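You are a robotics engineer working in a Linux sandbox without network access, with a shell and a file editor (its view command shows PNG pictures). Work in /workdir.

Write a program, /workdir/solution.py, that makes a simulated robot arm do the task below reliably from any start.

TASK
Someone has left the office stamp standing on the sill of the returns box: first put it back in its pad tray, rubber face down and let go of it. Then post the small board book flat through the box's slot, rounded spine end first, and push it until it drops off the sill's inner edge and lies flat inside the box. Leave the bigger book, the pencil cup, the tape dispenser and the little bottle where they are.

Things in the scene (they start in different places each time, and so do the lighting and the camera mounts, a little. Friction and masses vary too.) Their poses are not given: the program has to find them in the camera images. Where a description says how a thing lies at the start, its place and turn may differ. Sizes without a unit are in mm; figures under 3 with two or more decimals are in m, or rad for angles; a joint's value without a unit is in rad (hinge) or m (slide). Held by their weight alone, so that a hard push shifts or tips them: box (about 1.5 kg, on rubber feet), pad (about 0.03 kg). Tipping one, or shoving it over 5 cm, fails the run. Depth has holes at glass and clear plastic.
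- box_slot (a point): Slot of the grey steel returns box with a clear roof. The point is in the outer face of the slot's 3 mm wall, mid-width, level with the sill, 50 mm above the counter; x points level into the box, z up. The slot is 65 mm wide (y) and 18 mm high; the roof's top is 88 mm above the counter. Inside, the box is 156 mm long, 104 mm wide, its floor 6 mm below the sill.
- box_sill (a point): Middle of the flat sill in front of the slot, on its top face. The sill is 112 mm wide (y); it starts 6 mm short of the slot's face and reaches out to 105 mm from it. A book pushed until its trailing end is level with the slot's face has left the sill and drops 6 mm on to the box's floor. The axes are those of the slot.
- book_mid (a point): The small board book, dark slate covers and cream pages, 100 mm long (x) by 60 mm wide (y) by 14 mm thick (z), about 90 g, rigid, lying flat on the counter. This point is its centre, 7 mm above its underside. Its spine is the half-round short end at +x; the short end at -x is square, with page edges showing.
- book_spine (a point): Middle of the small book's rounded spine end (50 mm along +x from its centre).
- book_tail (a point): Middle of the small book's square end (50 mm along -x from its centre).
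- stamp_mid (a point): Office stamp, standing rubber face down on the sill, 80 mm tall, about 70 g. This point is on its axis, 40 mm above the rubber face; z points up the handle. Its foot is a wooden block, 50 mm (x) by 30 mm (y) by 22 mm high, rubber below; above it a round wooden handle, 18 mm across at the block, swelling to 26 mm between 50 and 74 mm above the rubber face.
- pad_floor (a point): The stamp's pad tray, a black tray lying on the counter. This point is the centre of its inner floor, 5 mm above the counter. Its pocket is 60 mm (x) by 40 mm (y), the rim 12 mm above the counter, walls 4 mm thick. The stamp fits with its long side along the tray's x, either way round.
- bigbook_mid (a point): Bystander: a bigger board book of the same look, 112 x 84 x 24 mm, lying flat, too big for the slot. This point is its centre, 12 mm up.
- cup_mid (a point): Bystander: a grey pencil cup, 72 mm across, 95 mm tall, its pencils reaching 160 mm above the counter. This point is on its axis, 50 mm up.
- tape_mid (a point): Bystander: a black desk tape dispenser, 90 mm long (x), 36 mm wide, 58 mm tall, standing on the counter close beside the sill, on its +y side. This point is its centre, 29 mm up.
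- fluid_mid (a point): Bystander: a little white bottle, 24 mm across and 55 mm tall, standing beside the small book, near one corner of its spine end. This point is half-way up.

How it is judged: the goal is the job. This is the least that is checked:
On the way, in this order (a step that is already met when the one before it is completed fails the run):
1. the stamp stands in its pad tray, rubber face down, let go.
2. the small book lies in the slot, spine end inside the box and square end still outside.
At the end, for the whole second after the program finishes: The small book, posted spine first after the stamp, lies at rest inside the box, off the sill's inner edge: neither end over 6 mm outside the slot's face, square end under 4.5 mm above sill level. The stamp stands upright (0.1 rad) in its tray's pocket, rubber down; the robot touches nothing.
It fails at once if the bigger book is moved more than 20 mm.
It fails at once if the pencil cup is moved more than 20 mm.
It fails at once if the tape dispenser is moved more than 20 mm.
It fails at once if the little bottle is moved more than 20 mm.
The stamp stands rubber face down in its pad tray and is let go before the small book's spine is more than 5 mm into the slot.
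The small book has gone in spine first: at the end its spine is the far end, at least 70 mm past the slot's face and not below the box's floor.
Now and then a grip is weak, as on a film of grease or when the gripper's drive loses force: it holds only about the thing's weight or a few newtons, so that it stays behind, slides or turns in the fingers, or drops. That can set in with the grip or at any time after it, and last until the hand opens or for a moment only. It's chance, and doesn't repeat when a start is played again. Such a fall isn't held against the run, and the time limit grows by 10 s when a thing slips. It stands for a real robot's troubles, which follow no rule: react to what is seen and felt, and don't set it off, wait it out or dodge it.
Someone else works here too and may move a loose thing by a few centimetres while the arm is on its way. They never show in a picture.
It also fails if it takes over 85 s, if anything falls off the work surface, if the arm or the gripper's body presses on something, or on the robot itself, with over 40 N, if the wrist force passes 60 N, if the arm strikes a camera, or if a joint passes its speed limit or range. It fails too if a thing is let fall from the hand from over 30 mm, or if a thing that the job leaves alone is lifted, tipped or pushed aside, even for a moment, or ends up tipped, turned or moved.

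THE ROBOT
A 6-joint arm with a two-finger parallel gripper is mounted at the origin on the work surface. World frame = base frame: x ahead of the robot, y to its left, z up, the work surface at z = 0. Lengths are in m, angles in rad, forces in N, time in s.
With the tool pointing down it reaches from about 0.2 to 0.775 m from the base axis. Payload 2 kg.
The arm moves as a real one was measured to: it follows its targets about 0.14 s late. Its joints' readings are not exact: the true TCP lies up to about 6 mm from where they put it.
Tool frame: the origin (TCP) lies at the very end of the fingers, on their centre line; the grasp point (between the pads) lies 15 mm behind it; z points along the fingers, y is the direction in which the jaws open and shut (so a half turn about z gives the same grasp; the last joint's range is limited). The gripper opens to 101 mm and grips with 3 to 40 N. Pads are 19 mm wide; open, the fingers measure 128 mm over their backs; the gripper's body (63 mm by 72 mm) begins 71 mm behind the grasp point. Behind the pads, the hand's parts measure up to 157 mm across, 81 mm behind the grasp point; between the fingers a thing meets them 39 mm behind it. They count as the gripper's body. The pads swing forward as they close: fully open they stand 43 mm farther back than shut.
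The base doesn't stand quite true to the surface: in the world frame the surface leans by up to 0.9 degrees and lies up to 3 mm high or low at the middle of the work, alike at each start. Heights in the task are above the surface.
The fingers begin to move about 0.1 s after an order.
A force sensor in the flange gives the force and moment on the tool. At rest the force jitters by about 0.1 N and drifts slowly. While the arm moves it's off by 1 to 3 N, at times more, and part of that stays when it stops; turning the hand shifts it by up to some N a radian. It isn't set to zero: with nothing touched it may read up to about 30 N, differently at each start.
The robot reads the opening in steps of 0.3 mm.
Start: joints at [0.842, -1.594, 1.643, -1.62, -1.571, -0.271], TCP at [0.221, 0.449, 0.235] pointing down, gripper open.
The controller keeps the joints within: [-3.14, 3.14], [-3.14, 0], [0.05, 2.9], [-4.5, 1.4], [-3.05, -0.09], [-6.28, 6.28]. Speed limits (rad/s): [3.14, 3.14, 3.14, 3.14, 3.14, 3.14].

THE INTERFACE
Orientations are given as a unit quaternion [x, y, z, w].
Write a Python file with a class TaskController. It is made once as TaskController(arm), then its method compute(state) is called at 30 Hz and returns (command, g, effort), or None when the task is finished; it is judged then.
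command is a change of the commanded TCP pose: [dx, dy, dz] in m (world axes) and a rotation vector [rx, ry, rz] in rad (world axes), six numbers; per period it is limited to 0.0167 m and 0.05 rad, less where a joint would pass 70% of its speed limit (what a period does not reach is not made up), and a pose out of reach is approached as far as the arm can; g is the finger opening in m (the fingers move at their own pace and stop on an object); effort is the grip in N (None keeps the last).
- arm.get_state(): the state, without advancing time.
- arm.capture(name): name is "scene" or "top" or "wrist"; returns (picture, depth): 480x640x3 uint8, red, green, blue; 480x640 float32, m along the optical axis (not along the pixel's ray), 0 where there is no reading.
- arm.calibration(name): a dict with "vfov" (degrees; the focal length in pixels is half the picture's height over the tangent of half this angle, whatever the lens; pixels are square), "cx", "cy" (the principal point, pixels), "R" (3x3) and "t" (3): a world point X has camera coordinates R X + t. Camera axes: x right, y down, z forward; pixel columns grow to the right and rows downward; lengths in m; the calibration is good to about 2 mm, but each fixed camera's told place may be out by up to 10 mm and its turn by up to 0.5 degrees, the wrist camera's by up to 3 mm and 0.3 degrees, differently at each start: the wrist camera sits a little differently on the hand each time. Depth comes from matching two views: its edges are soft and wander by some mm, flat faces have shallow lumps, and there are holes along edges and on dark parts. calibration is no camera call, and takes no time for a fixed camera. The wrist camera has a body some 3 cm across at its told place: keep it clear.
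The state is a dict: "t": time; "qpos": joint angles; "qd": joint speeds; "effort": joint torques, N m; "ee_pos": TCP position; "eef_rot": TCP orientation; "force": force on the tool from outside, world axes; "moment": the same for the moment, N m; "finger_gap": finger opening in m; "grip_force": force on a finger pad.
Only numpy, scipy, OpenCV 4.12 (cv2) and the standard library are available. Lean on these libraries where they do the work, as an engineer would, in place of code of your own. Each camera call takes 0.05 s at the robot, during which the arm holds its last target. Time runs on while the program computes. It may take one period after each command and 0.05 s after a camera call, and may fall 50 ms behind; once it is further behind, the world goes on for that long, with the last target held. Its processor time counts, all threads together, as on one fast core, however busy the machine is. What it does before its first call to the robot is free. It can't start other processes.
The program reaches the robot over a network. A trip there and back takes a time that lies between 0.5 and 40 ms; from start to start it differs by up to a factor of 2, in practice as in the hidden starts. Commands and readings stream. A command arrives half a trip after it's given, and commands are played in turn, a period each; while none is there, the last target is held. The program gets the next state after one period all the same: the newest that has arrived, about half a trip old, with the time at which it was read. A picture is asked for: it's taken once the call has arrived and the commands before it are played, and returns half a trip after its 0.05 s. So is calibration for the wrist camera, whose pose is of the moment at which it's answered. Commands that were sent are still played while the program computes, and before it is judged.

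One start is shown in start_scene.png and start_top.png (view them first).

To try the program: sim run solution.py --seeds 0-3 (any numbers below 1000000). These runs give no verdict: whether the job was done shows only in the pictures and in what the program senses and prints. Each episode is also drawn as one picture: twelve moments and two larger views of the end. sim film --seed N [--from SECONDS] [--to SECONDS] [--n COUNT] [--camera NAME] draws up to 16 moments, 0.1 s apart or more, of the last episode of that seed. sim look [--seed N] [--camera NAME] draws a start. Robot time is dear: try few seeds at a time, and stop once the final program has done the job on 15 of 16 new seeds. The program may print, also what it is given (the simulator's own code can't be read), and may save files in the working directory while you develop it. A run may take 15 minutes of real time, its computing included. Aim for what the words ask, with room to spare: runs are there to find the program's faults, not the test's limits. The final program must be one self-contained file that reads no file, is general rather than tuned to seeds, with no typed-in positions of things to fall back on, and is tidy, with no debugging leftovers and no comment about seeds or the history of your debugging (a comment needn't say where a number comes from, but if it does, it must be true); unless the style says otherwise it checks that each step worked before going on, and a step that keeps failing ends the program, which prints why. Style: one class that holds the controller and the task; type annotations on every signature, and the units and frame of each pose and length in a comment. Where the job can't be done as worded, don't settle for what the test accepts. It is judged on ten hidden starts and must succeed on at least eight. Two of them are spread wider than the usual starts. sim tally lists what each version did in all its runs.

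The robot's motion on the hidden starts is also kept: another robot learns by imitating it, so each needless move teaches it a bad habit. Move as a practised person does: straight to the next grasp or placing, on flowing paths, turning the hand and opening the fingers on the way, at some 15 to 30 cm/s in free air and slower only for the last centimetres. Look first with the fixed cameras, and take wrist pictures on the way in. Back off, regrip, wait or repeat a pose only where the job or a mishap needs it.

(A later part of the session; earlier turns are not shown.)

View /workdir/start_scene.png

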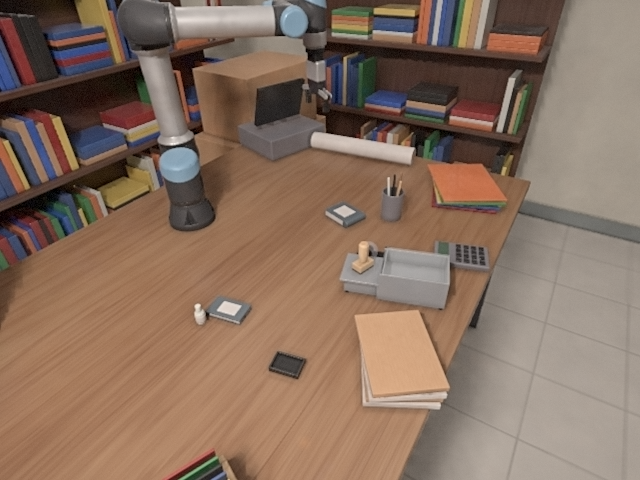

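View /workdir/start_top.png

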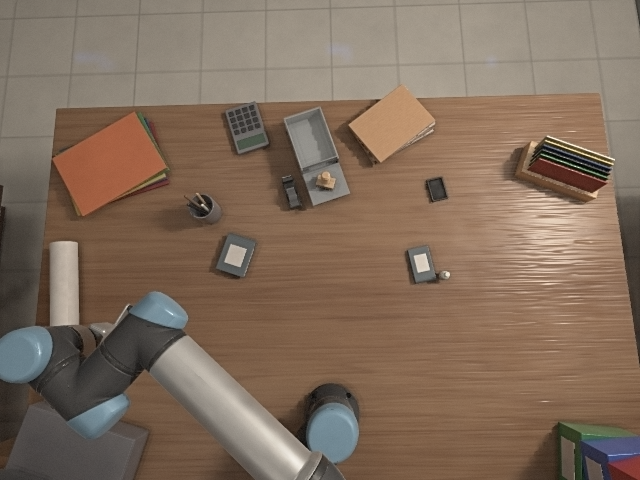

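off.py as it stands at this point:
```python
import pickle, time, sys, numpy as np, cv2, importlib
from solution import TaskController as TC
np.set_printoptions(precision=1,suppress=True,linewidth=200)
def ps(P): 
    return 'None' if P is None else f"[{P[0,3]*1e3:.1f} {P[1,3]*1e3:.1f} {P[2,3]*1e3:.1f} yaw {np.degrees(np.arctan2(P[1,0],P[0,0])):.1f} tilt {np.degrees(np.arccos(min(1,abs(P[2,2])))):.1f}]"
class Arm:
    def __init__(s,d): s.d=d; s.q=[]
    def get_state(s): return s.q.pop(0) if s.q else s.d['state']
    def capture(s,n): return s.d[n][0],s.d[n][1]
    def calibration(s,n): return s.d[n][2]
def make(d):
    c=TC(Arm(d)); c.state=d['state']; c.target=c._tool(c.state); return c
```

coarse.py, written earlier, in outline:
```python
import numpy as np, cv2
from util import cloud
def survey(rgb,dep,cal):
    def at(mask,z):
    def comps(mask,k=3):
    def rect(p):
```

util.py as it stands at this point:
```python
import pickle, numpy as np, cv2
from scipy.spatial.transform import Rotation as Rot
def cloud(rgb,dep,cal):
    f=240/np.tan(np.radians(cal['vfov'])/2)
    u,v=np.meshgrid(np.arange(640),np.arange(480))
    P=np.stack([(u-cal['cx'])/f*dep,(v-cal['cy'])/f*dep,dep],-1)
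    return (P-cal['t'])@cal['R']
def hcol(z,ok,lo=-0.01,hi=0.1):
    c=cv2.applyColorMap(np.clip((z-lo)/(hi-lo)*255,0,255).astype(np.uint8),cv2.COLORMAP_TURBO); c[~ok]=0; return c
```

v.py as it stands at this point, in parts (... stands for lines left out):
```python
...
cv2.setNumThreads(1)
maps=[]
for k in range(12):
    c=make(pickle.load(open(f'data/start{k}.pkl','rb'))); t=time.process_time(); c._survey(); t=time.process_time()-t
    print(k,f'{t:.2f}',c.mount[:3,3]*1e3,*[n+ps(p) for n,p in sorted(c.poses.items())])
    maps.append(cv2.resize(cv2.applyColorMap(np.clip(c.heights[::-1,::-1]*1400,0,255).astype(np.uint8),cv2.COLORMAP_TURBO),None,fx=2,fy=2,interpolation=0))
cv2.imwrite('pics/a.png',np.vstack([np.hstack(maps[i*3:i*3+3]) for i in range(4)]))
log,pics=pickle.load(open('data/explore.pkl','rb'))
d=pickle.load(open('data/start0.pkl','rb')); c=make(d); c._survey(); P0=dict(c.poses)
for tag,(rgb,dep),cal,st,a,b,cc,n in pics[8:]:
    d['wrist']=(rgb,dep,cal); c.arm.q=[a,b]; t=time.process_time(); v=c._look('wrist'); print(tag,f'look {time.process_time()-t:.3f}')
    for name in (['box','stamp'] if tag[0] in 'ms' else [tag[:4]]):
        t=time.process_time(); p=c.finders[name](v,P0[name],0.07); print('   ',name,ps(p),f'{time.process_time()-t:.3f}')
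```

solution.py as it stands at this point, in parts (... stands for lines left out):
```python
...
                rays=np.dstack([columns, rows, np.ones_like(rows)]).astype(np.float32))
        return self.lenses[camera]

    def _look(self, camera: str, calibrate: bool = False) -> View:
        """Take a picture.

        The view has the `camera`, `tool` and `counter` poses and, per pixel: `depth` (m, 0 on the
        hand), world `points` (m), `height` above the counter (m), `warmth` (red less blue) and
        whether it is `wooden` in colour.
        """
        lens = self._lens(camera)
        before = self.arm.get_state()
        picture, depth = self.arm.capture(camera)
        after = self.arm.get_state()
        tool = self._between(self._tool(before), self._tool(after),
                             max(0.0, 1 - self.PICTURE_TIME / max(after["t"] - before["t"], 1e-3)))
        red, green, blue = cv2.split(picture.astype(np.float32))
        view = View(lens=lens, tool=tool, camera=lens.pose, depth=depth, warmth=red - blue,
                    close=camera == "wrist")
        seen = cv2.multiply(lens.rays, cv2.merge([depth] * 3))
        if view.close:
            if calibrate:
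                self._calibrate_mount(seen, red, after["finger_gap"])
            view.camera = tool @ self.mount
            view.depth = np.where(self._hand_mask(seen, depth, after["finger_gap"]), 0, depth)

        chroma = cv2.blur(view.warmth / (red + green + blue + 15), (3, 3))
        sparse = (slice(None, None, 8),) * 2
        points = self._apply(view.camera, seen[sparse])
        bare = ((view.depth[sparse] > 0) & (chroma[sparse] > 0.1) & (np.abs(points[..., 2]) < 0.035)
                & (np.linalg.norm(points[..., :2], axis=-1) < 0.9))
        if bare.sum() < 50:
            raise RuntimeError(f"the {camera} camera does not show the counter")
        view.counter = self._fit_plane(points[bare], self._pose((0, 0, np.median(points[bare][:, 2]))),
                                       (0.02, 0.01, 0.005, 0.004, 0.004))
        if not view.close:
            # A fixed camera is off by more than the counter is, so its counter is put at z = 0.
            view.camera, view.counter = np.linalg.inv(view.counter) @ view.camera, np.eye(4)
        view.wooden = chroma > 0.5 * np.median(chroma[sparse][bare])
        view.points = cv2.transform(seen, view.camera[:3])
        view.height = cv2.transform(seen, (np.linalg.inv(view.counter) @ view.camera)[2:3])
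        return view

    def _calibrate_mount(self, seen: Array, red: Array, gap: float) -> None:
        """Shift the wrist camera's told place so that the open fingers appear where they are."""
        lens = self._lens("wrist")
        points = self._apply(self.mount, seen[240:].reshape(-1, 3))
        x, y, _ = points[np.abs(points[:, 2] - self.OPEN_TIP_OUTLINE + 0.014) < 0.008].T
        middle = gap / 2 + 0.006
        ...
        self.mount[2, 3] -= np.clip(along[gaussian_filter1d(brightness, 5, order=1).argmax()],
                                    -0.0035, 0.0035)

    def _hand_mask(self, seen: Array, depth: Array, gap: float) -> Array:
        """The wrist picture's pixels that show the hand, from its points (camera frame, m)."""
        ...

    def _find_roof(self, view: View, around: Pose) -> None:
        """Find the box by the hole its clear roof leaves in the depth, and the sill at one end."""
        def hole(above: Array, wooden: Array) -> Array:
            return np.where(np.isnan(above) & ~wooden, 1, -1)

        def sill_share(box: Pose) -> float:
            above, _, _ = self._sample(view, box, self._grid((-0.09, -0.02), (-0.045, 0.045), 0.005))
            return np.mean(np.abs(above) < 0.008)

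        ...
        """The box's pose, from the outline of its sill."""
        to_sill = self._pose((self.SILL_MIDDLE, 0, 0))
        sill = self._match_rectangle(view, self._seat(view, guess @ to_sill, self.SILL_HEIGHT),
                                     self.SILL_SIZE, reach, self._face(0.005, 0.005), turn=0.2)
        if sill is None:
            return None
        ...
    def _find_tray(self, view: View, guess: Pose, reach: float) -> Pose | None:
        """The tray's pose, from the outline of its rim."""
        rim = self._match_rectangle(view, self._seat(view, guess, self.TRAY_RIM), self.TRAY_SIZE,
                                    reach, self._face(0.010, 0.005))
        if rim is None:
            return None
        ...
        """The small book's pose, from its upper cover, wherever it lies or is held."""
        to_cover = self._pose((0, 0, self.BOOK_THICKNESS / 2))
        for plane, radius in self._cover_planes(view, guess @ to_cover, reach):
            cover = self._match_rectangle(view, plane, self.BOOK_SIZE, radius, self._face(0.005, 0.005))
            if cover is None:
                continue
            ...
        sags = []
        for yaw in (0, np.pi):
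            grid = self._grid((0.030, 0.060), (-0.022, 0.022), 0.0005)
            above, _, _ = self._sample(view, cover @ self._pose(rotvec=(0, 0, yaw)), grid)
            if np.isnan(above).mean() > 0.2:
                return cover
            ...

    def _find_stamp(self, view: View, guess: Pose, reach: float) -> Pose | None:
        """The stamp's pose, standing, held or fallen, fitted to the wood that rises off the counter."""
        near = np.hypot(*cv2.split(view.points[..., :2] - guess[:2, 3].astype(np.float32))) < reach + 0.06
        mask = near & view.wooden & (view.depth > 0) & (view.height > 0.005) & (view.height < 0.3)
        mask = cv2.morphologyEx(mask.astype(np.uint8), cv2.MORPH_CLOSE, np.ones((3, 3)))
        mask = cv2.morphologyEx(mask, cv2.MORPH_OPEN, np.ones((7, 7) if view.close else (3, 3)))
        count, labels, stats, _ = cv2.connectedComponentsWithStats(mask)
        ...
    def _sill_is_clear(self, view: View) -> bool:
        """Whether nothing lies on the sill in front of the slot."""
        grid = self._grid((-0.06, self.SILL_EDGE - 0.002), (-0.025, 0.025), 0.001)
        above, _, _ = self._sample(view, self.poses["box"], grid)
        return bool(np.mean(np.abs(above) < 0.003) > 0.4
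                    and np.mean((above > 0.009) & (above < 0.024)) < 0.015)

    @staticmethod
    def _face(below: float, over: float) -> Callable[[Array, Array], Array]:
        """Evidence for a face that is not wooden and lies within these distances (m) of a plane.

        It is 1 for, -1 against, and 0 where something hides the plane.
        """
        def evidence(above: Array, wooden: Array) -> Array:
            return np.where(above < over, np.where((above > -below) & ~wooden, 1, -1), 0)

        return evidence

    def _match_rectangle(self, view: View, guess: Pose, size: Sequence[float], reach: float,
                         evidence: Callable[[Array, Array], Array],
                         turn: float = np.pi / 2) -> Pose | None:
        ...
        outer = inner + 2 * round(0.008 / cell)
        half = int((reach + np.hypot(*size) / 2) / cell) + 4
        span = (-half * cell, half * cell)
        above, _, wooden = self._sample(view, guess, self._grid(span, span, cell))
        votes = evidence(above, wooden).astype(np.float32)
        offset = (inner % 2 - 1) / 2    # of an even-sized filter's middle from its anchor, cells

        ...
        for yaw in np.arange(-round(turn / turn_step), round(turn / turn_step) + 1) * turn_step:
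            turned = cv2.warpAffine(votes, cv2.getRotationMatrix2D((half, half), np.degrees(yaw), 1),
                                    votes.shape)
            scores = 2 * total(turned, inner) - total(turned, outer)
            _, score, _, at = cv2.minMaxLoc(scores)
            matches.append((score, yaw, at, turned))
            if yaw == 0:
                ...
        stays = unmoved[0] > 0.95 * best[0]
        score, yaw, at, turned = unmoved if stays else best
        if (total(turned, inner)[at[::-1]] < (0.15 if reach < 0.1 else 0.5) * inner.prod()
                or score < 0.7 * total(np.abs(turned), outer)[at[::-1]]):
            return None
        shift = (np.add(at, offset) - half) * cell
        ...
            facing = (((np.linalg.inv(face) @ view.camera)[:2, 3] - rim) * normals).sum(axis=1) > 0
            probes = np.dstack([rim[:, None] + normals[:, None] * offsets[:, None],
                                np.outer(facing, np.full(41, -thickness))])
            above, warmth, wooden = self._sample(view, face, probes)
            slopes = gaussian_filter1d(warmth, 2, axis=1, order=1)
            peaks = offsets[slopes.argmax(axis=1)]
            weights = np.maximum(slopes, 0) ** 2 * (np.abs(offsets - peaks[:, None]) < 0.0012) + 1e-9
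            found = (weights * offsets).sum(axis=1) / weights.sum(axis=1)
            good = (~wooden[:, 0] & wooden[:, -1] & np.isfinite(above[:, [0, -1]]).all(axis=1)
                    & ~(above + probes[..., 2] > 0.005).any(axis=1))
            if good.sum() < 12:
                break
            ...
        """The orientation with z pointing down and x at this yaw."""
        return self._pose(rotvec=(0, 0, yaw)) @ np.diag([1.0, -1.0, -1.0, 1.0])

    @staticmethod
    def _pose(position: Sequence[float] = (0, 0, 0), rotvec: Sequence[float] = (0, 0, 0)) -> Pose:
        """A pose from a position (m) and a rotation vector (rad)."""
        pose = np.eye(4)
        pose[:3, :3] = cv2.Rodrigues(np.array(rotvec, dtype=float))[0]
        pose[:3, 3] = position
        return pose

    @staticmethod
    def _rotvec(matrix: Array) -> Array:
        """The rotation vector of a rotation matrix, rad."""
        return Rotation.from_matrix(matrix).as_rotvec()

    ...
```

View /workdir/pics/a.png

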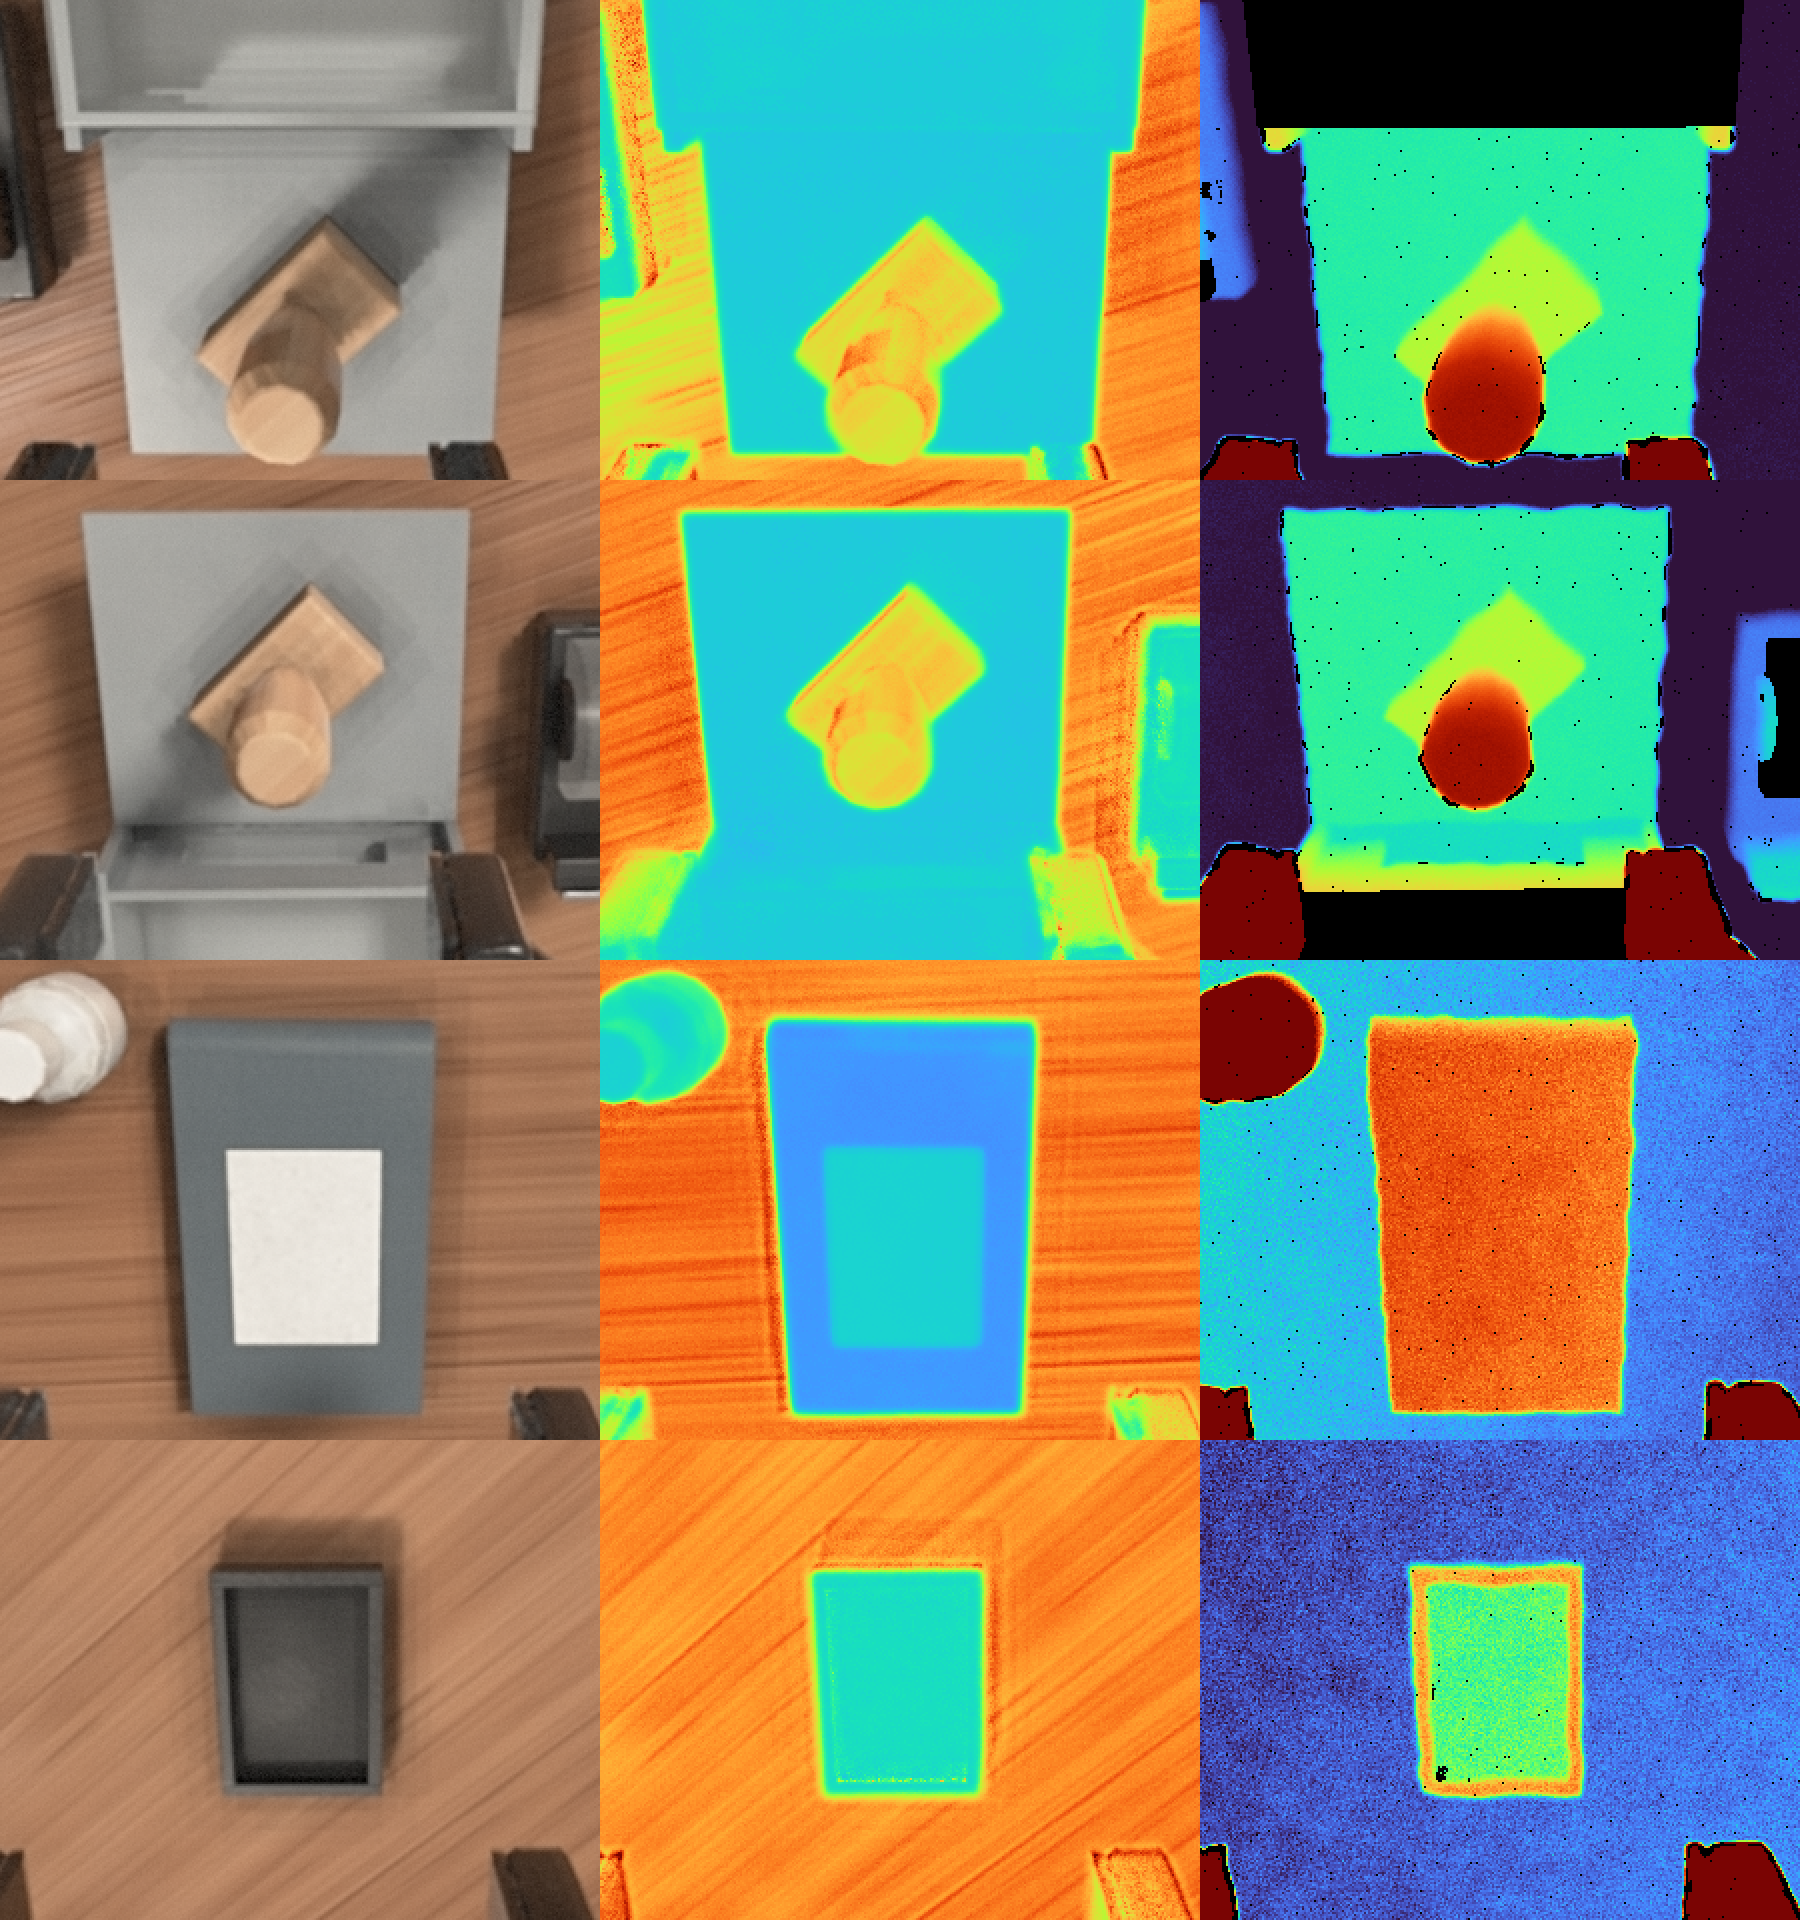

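```bash
cd /workdir; cat > v.py <<'E'
from off import *
from coarse import survey
from util import hcol
rows=[]
for k in range(12):
    d=pickle.load(open(f'data/start{k}.pkl','rb')); c=make(d); v=c._look('top'); o=survey(*d['top']); rgb=d['top'][0]; f=rgb.astype(np.float32)
    ch=(f[...,0]-f[...,2])/(f.sum(2)+15); row=[]
    bare=(abs(v.height)<0.003)&(v.depth>0); med=np.median(f.sum(2)[bare]); s=f'{k} wood {med:.0f} ch {np.median(ch[bare]):.2f}'
    for name,z,hi in (('tray',0.01,0.02),('stamp',0.09,0.135),('book',0.014,0.025)):
        px,_=c._project(v.lens,v.camera,np.array([*o[name][:2],z])); x,y=px.astype(int); cr=lambda a:cv2.resize(a[y-22:y+22,x-22:x+22],None,fx=3.5,fy=3.5,interpolation=0)
        row+=[cr(rgb[...,::-1]),cr(hcol(ch,ch>-9,-0.1,0.3)),cr(cv2.merge([v.wooden.astype(np.uint8)*255]*3)),cr(hcol(v.height,v.depth>0,0,hi))]
        w=np.s_[y-5:y+5,x-5:x+5]; s+=f' | {name} {np.median(f.sum(2)[w])/med:.2f} ch {np.median(ch[w]):.2f}'
    print(s); rows.append(np.hstack(row))
cv2.imwrite('pics/a.png',np.vstack(rows))
E
python3 v.py
```

View /workdir/pics/a.png

```text
0 wood 292 ch 0.19 | tray 0.49 ch 0.03 | stamp 1.41 ch 0.14 | book 2.27 ch 0.02
1 wood 297 ch 0.19 | tray 0.48 ch 0.03 | stamp 1.37 ch 0.14 | book 1.95 ch 0.03
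2 wood 312 ch 0.19 | tray 0.39 ch 0.03 | stamp 1.09 ch 0.15 | book 1.61 ch 0.03
3 wood 285 ch 0.16 | tray 0.48 ch 0.03 | stamp 1.58 ch 0.14 | book 2.34 ch 0.02
4 wood 327 ch 0.18 | tray 0.50 ch 0.03 | stamp 1.20 ch 0.14 | book 1.53 ch 0.03
5 wood 297 ch 0.16 | tray 0.63 ch 0.02 | stamp 1.51 ch 0.13 | book 2.00 ch 0.04
6 wood 335 ch 0.19 | tray 0.53 ch 0.09 | stamp 1.15 ch 0.13 | book 1.73 ch 0.05
7 wood 288 ch 0.16 | tray 0.58 ch 0.02 | stamp 1.39 ch 0.13 | book 2.06 ch 0.02
8 wood 346 ch 0.17 | tray 0.46 ch 0.03 | stamp 1.41 ch 0.14 | book 1.61 ch 0.04
9 wood 296 ch 0.18 | tray 0.48 ch 0.04 | stamp 1.41 ch 0.14 | book 1.97 ch 0.03
10 wood 328 ch 0.19 | tray 0.31 ch 0.03 | stamp 1.38 ch 0.15 | book 1.79 ch 0.04
11 wood 314 ch 0.18 | tray 0.43 ch 0.07 | stamp 1.01 ch 0.13 | book 1.64 ch 0.05
```

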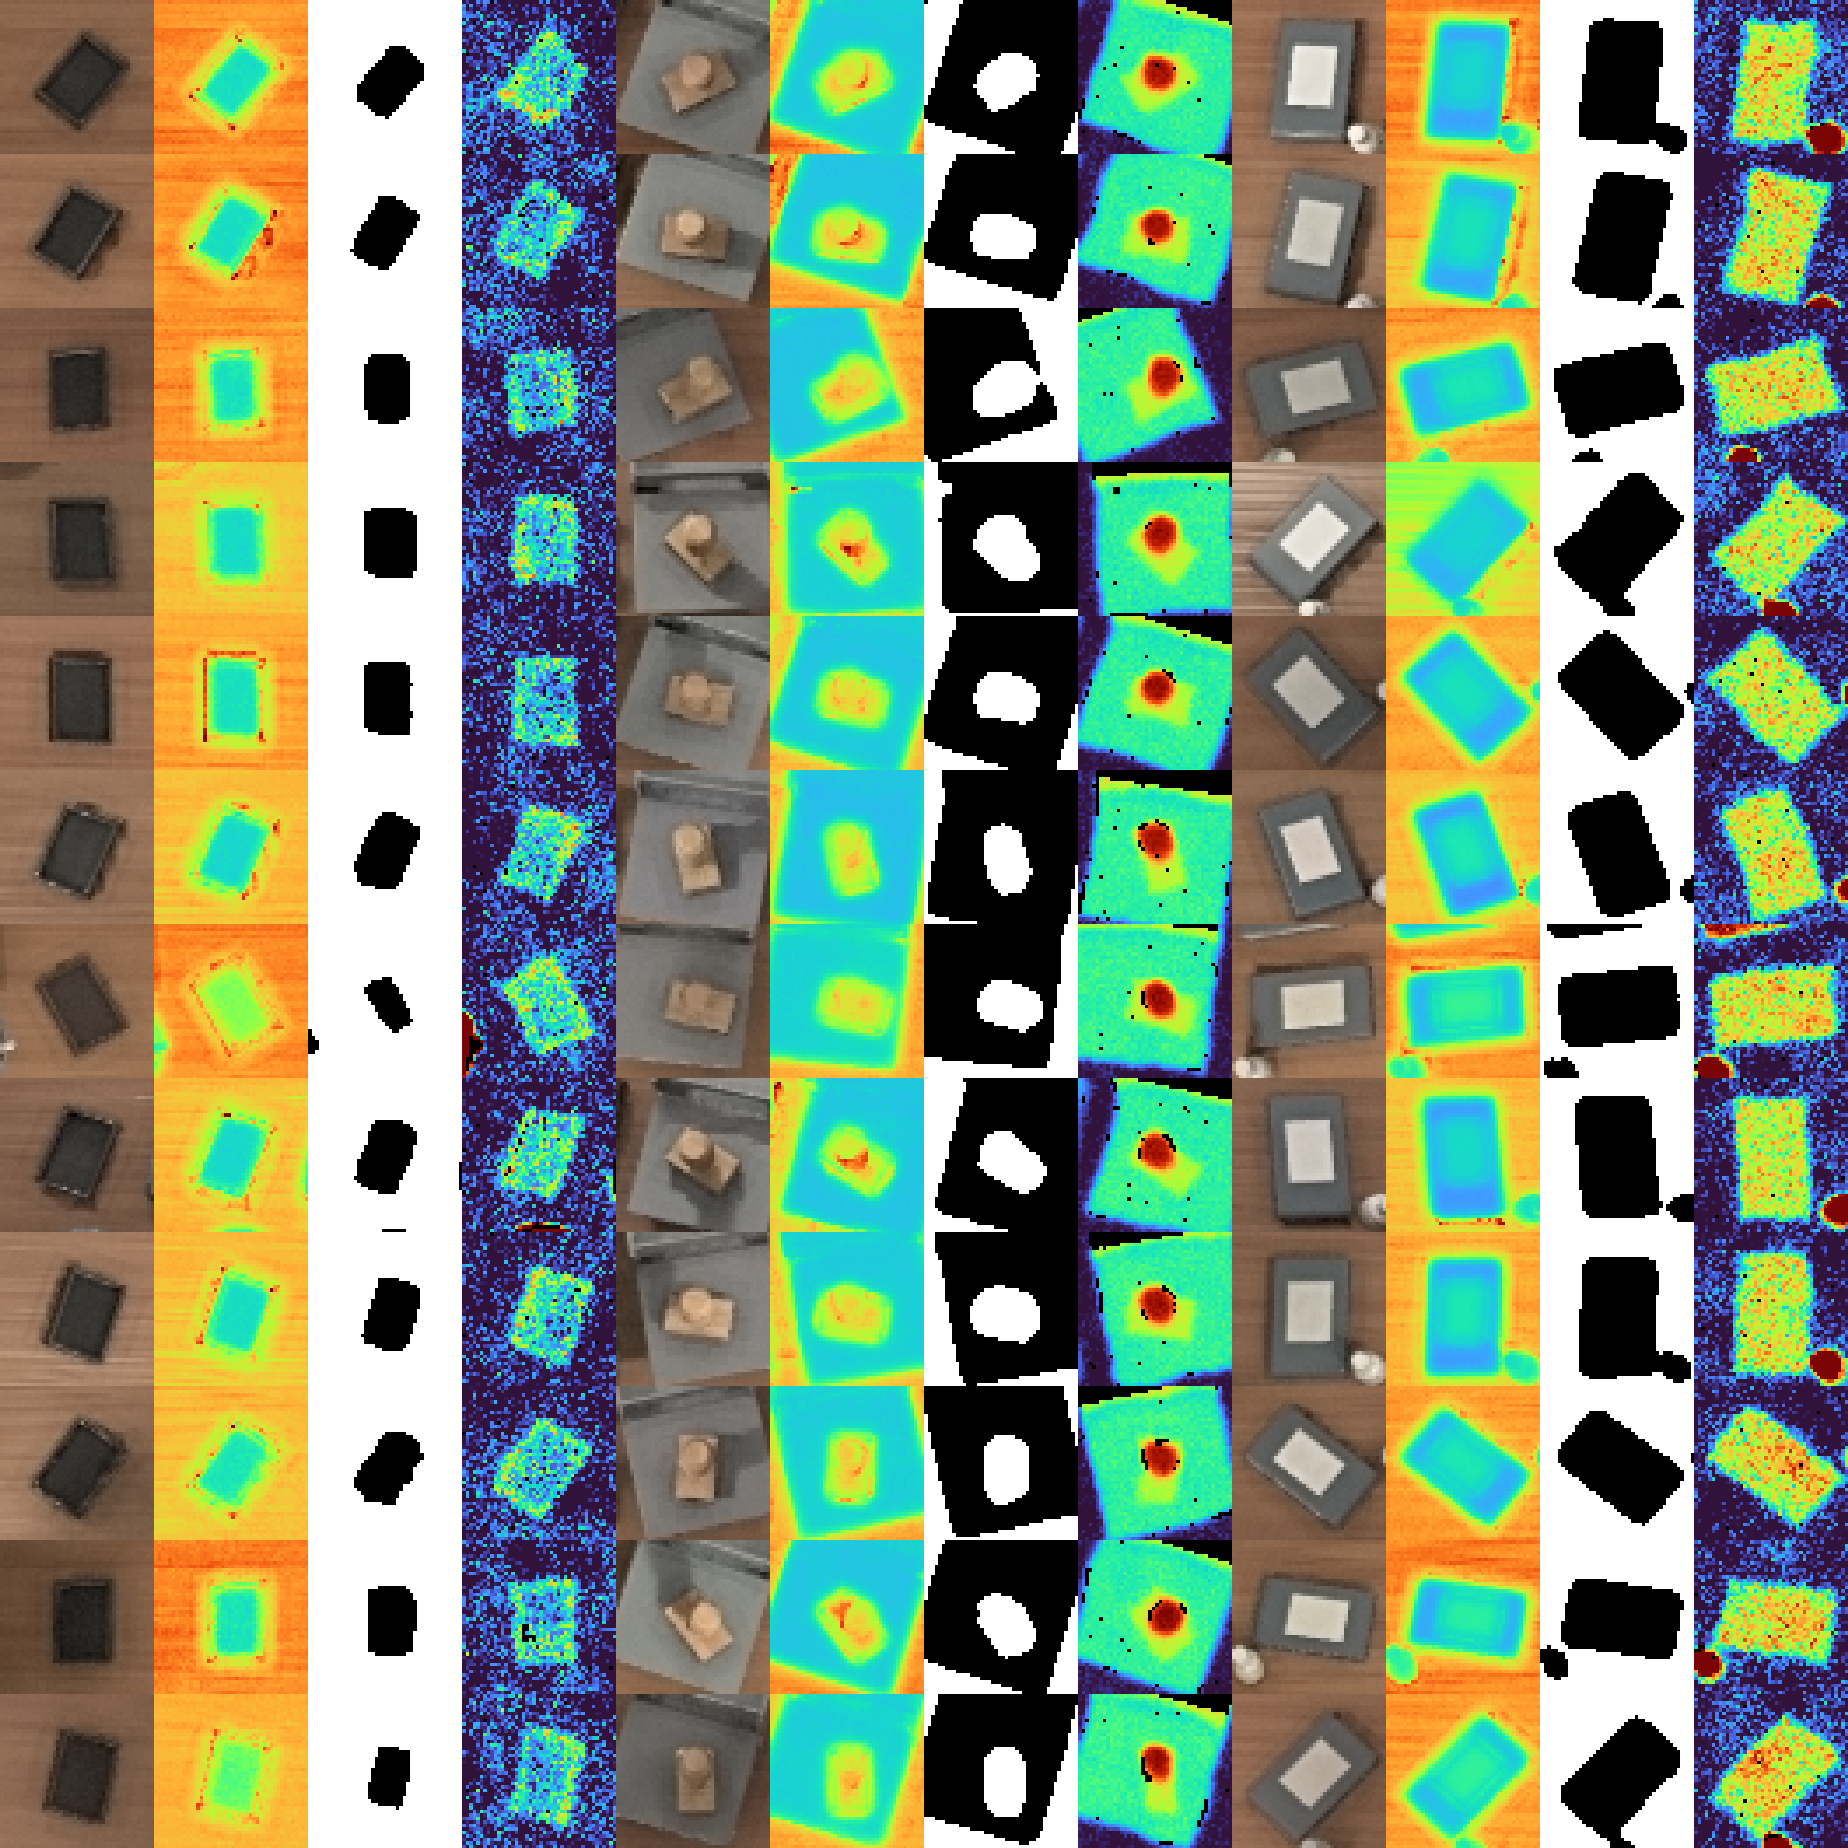

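```bash
cd /workdir; cat > ed.py <<'E'
import re
def sub(*pairs, f='solution.py'):
    s=open(f).read()
    for a,b in zip(pairs[::2],pairs[1::2]):
        assert s.count(a)==1,(s.count(a),a)
        s=s.replace(a,b)
    open(f,'w').write(s)
def method(name,new,f='solution.py'):
    s=open(f).read()
    m=re.search(r'(    @staticmethod\n)?    def '+name+r'\(.*?(?=\n    def |\n    @staticmethod|\n    # ---|\Z)',s,re.S); assert m,name
    s=s[:m.start()]+(new.strip('\n')+'\n' if new else '')+s[m.end()+(0 if new else 1):]
    open(f,'w').write(s)
E
cat > e.py <<'E'
from ed import *
method('_look','''
    def _look(self, camera: str, calibrate: bool = False) -> View:
        """Take a picture.

        The view has the `camera`, `tool` and `counter` poses and, per pixel: `depth` (m, 0 on the
        hand), world `points` (m), `height` above the counter (m), `warmth` (red less blue, 1 on
        the counter) and whether it is `wooden` in hue.
        """
        lens = self._lens(camera)
        before = self.arm.get_state()
        picture, depth = self.arm.capture(camera)
        after = self.arm.get_state()
        tool = self._between(self._tool(before), self._tool(after),
                             max(0.0, 1 - self.PICTURE_TIME / max(after["t"] - before["t"], 1e-3)))
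        view = View(lens=lens, tool=tool, camera=lens.pose, depth=cv2.medianBlur(depth, 3),
                    close=camera == "wrist")
        seen = cv2.multiply(lens.rays, cv2.merge([view.depth] * 3))
        red, green, blue = (channel.astype(np.float32) for channel in cv2.split(picture))
        if view.close:
            if calibrate:
                self._calibrate_mount(seen, red, after["finger_gap"])
            view.camera = tool @ self.mount
            view.depth[self._hand_mask(seen, after["finger_gap"])] = 0

        warmth = red - blue
        hue = cv2.blur(warmth / (red + green + blue + 15), (3, 3))
        sparse = np.s_[::10, ::10]
        points = self._apply(view.camera, seen[sparse])
        bare = ((view.depth[sparse] > 0) & (hue[sparse] > 0.06) & (np.abs(points[..., 2]) < 0.035)
                & (np.linalg.norm(points[..., :2], axis=-1) < 0.9))
        if bare.sum() < 40:
            raise RuntimeError(f"the {camera} camera does not show the counter")
        level = self._pose((0, 0, np.median(points[bare][:, 2])))
        view.counter = self._fit_plane(points[bare], level, (0.02, 0.01, 0.005, 0.004, 0.003))
        if not view.close:
            # A fixed camera is off by more than the counter is, so its counter is put at z = 0.
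            view.camera, view.counter = np.linalg.inv(view.counter) @ view.camera, np.eye(4)
        view.warmth = warmth / np.median(warmth[sparse][bare])
        view.wooden = hue > 0.48 * np.percentile(hue[sparse][bare], 80)
        view.points = cv2.transform(seen, view.camera[:3])
        normal = view.counter[:3, 2]
        view.height = view.points @ normal.astype(np.float32) - float(normal @ view.counter[:3, 3])
        return view
''')
method('_hand_mask','''
    def _hand_mask(self, seen: Array, gap: float) -> Array:
        """The wrist picture's pixels that show the hand, from its points (camera frame, m)."""
        x, y, z = cv2.split(cv2.transform(seen, self.mount[:3]))
        beside = (np.abs(y) > gap / 2 - 0.0015) & (z < 0.003 - float(self._retraction(gap)))
        hand = (beside & (np.abs(x) < 0.014)) | ((z < -0.06) & (np.abs(x) < 0.04))
        return cv2.dilate(hand.astype(np.uint8), np.ones((7, 7))) > 0
''')
method('_sample','''
    def _sample(self, view: View, frame: Pose, points: Array) -> tuple[Array, Array]:
        """What a view shows at a grid of points (m, in `frame`).

        Returns how far above each point the seen surface lies along the frame's z (m, NaN if
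        unknown) and the warmth there (NaN outside the picture).
        """
        camera = np.linalg.inv(frame) @ view.camera
        pixels, depth = self._project(view.lens, camera, points)
        reading = cv2.remap(view.depth, pixels, None, cv2.INTER_NEAREST)
        above = (camera[2, 3] - points[..., 2]) * (1 - reading / depth)
        return (np.where(reading > 0, above, np.nan),
                cv2.remap(view.warmth, pixels, None, cv2.INTER_LINEAR, borderValue=np.nan))
''')
method('_face','''
    @staticmethod
    def _face(below: float, over: float, warmest: float = 0.8) -> Callable[[Array, Array], Array]:
        """Evidence for a grey face that lies within these distances (m) of a plane.

        It is 1 for, -1 against, and 0 where something hides the plane.
        """
        def evidence(above: Array, warmth: Array) -> Array:
            return np.where(above < over, np.where((above > -below) & (warmth < warmest), 1, -1), 0)

        return evidence
''')
sub('''        def hole(above: Array, wooden: Array) -> Array:
            return np.where(np.isnan(above) & ~wooden, 1, -1)''','''        def hole(above: Array, warmth: Array) -> Array:
            return np.where(np.isnan(above) & np.isfinite(warmth), 1, -1)''',
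'above, _, _ = self._sample(view, box,','above, _ = self._sample(view, box,',
'above, _, _ = self._sample(view, cover','above, _ = self._sample(view, cover',
'above, _, _ = self._sample(view, self.poses','above, _ = self._sample(view, self.poses',
'''        above, _, wooden = self._sample(view, guess, self._grid(span, span, cell))
        votes = evidence(above, wooden).astype(np.float32)''','''        votes = evidence(*self._sample(view, guess, self._grid(span, span, cell))).astype(np.float32)''',
'''            scores = 2 * total(turned, inner) - total(turned, outer)
''','''            # Cells that agree with the face and a rim around it score 1, those that do not -3.
            scores = 4 * total(turned, inner) - total(2 * turned + np.abs(turned), outer)
''',
"or score < 0.7 * total(","or score < 0.45 * total(",
'self._face(0.010, 0.005))','self._face(0.010, 0.005, warmest=0.65))',
'self.SILL_SIZE, reach, self._face(0.005, 0.005), turn=0.2)','self.SILL_SIZE, reach, self._face(0.005, 0.005, np.inf), turn=0.2)',
'self.BOOK_SIZE, radius, self._face(0.005, 0.005))','self.BOOK_SIZE, radius, self._face(0.005, 0.005, np.inf))',
'over: float, warmest: float = 0.8)','over: float, warmest: float)',
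'"""Evidence for a grey face that lies within these distances (m) of a plane.','"""Evidence for a face within these distances (m) of a plane and of less than this warmth.',
'''            above, warmth, wooden = self._sample(view, face, probes)
''','''            above, warmth = self._sample(view, face, probes)
''',
'''            good = (~wooden[:, 0] & wooden[:, -1] & np.isfinite(above[:, [0, -1]]).all(axis=1)
                    & ~(above + probes[..., 2] > 0.005).any(axis=1))''','''            above += probes[..., 2]
            good = ((warmth[:, -1] > warmth[:, 0] + 0.25) & np.isfinite(above[:, 0] + found)
                    & (above[:, -1] < -0.007) & ~(above > 0.005).any(axis=1))''',
'''        near = np.hypot(*cv2.split(view.points[..., :2] - guess[:2, 3].astype(np.float32))) < reach + 0.06
        mask = near & view.wooden & (view.depth > 0) & (view.height > 0.005) & (view.height < 0.3)
''','''        mask = view.wooden & (view.depth > 0) & (view.height > 0.005) & (view.height < 0.3)
        points = view.points[mask]
        x, y, z = self._apply(np.linalg.inv(self.poses["box"]), points).T
        sill = ((np.abs(x - self.SILL_MIDDLE) < self.SILL_SIZE[0] / 2 + 0.008)
                & (np.abs(y) < self.SILL_SIZE[1] / 2 + 0.008) & (z < 0.006))
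        mask[mask] = ~sill & (np.linalg.norm((points - guess[:3, 3])[:, :2], axis=1) < reach + 0.06)
''')
E
python3 e.py; cat > v.py <<'E'
from off import *
cv2.setNumThreads(1)
maps=[]
for k in range(12):
    c=make(pickle.load(open(f'data/start{k}.pkl','rb'))); t=time.process_time(); c._survey(); t=time.process_time()-t
    print(k,f'{t:.2f}',len(c.lenses),*[n+ps(p) for n,p in sorted(c.poses.items())])
    maps.append(cv2.resize(cv2.applyColorMap(np.clip(c.heights[::-1,::-1]*1400,0,255).astype(np.uint8),cv2.COLORMAP_TURBO),None,fx=2,fy=2,interpolation=0))
cv2.imwrite('pics/a.png',np.vstack([np.hstack(maps[i*3:i*3+3]) for i in range(4)]))
log,pics=pickle.load(open('data/explore.pkl','rb'))
d=pickle.load(open('data/start0.pkl','rb')); c=make(d); c._survey(); P0=dict(c.poses)
for tag,(rgb,dep),cal,st,a,b,cc,n in pics[8:]:
    d['wrist']=(rgb,dep,cal); c.arm.q=[a,b]; t=time.process_time(); v=c._look('wrist'); print(tag,f'look {time.process_time()-t:.3f}')
    for name in (['box','stamp'] if tag[0] in 'ms' else [tag[:4]]):
        t=time.process_time(); p=c.finders[name](v,P0[name],0.07); print('   ',name,ps(p),f'{time.process_time()-t:.3f}')
import cProfile; c=make(pickle.load(open(f'data/start3.pkl','rb'))); cProfile.run('c._survey()','/tmp/p'); import pstats; pstats.Stats('/tmp/p').sort_stats('cumtime').print_stats(16)
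E
OMP_NUM_THREADS=1 OPENBLAS_NUM_THREADS=1 python3 v.py
```

View /workdir/pics/a.png

```text
0 0.59 2 book[521.7 394.0 7.0 yaw 172.6 tilt 0.0] box[541.3 -1.9 50.0 yaw -19.5 tilt 0.0] stamp[490.4 18.8 48.6 yaw -60.1 tilt 0.0] tray[624.9 -351.5 5.0 yaw -37.2 tilt 0.0]
1 0.31 2 book[356.4 302.7 7.0 yaw 172.6 tilt 0.0] box[545.7 75.9 50.0 yaw -14.9 tilt 0.0] stamp[481.8 95.2 48.8 yaw -98.3 tilt 0.0] tray[560.9 330.6 5.0 yaw -29.8 tilt 0.0]
2 0.32 2 book[448.0 -262.1 7.0 yaw 105.5 tilt 0.0] box[628.1 -19.8 50.0 yaw 17.8 tilt 0.0] stamp[568.9 -60.9 48.9 yaw 115.6 tilt 0.0] tray[573.6 288.5 5.0 yaw 7.4 tilt 0.0]
3 0.49 2 book[596.0 311.1 7.0 yaw 142.8 tilt 0.0] box[623.3 7.0 50.0 yaw 2.9 tilt 0.0] stamp[568.8 8.1 49.9 yaw 47.1 tilt 0.0] tray[446.0 -378.0 5.0 yaw 0.0 tilt 0.0]
4 0.35 2 book[341.4 320.2 7.0 yaw -135.3 tilt 0.0] box[511.7 48.7 50.0 yaw -17.8 tilt 0.0] stamp[461.3 62.7 49.1 yaw -102.1 tilt 0.0] tray[319.1 -384.3 5.0 yaw -7.4 tilt 0.0]
5 0.36 2 book[572.5 -211.6 7.0 yaw -165.1 tilt 0.0] box[637.9 102.5 50.0 yaw -7.4 tilt 0.0] stamp[588.7 109.5 47.7 yaw 18.2 tilt 0.0] tray[484.9 316.5 5.0 yaw -22.3 tilt 0.0]
6 0.51 2 book[519.4 365.4 7.0 yaw 98.1 tilt 0.0] box[517.3 74.9 50.0 yaw -4.6 tilt 0.0] stamp[456.4 59.7 49.6 yaw 70.1 tilt 0.0] tray[478.6 -396.1 5.0 yaw 29.8 tilt 0.0]
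7 0.38 2 book[470.0 -248.0 7.0 yaw 180.0 tilt 0.0] box[511.8 124.1 50.0 yaw -10.3 tilt 0.0] stamp[460.0 140.0 47.6 yaw 50.9 tilt 0.0] tray[485.4 319.7 5.0 yaw -14.9 tilt 0.0]
8 0.55 2 book[554.0 336.0 7.0 yaw 180.0 tilt 0.0] box[555.3 97.4 50.0 yaw 10.3 tilt 0.0] stamp[499.7 98.0 49.6 yaw 84.1 tilt 0.0] tray[398.1 -378.7 5.0 yaw -22.3 tilt 0.0]
9 0.35 2 book[638.2 -247.1 7.0 yaw -135.3 tilt 0.0] box[564.2 14.0 50.0 yaw 10.3 tilt 0.0] stamp[506.1 5.9 47.4 yaw -6.9 tilt 0.0] tray[364.0 243.8 5.0 yaw -37.2 tilt 0.0]
10 0.57 2 book[646.1 186.3 7.0 yaw 81.9 tilt 0.0] box[466.7 -113.0 50.0 yaw -17.8 tilt 0.0] stamp[408.4 -102.4 51.9 yaw 28.6 tilt 0.0] tray[361.3 317.9 5.0 yaw 14.9 tilt 0.0]
11 0.34 2 book[610.4 310.2 7.0 yaw 142.8 tilt 0.0] box[666.7 40.6 50.0 yaw -14.9 tilt 0.0] stamp[606.2 38.7 48.6 yaw 1.5 tilt 0.0] tray[320.3 -344.1 5.0 yaw -7.4 tilt 0.0]
mv1 look 0.012
    box [532.8 -3.3 46.6 yaw -19.5 tilt 1.1] 0.021
    stamp [479.8 17.8 47.3 yaw -65.1 tilt 1.1] 0.025
mv2 look 0.012
    box [533.0 -2.3 46.8 yaw -19.6 tilt 1.0] 0.022
    stamp [480.5 18.7 47.6 yaw -65.7 tilt 1.0] 0.025
stamp.22 look 0.013
    box [533.5 -1.5 47.3 yaw -19.6 tilt 0.9] 0.021
    stamp [480.8 19.4 47.9 yaw -64.8 tilt 0.9] 0.028
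stamp.15 look 0.012
    box [533.7 -1.5 47.3 yaw -19.6 tilt 0.9] 0.020
    stamp [481.1 19.4 48.0 yaw -64.7 tilt 0.9] 0.027
stamprev.17 look 0.012
    box [535.3 -3.8 47.4 yaw -19.5 tilt 1.3] 0.020
    stamp [482.1 17.1 48.0 yaw -65.8 tilt 1.3] 0.026
book.16 look 0.012
    book [511.5 390.9 -1.1 yaw 176.9 tilt 1.5] 0.051
book.06 look 0.012
    book [511.2 391.9 -0.9 yaw 176.9 tilt 1.5] 0.052
tray.11 look 0.012
    tray [622.0 -350.6 6.2 yaw -40.1 tilt 0.6] 0.040
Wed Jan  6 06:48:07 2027    /tmp/p

         57606 function calls (57524 primitive calls) in 0.558 seconds

   Ordered by: cumulative time
   List reduced from 358 to 16 due to restriction <16>

   ncalls  tottime  percall  cumtime  percall filename:lineno(function)
        1    0.000    0.000    0.558    0.558 {built-in method builtins.exec}
        1    0.000    0.000    0.557    0.557 <string>:1(<module>)
        1    0.000    0.000    0.557    0.557 /workdir/solution.py:695(_survey)
        1    0.004    0.004    0.270    0.270 /workdir/solution.py:966(_find_stamp)
        8    0.001    0.000    0.258    0.032 /workdir/solution.py:1016(_fit_stamp)
        4    0.019    0.005    0.199    0.050 /workdir/solution.py:1062(_match_rectangle)
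```

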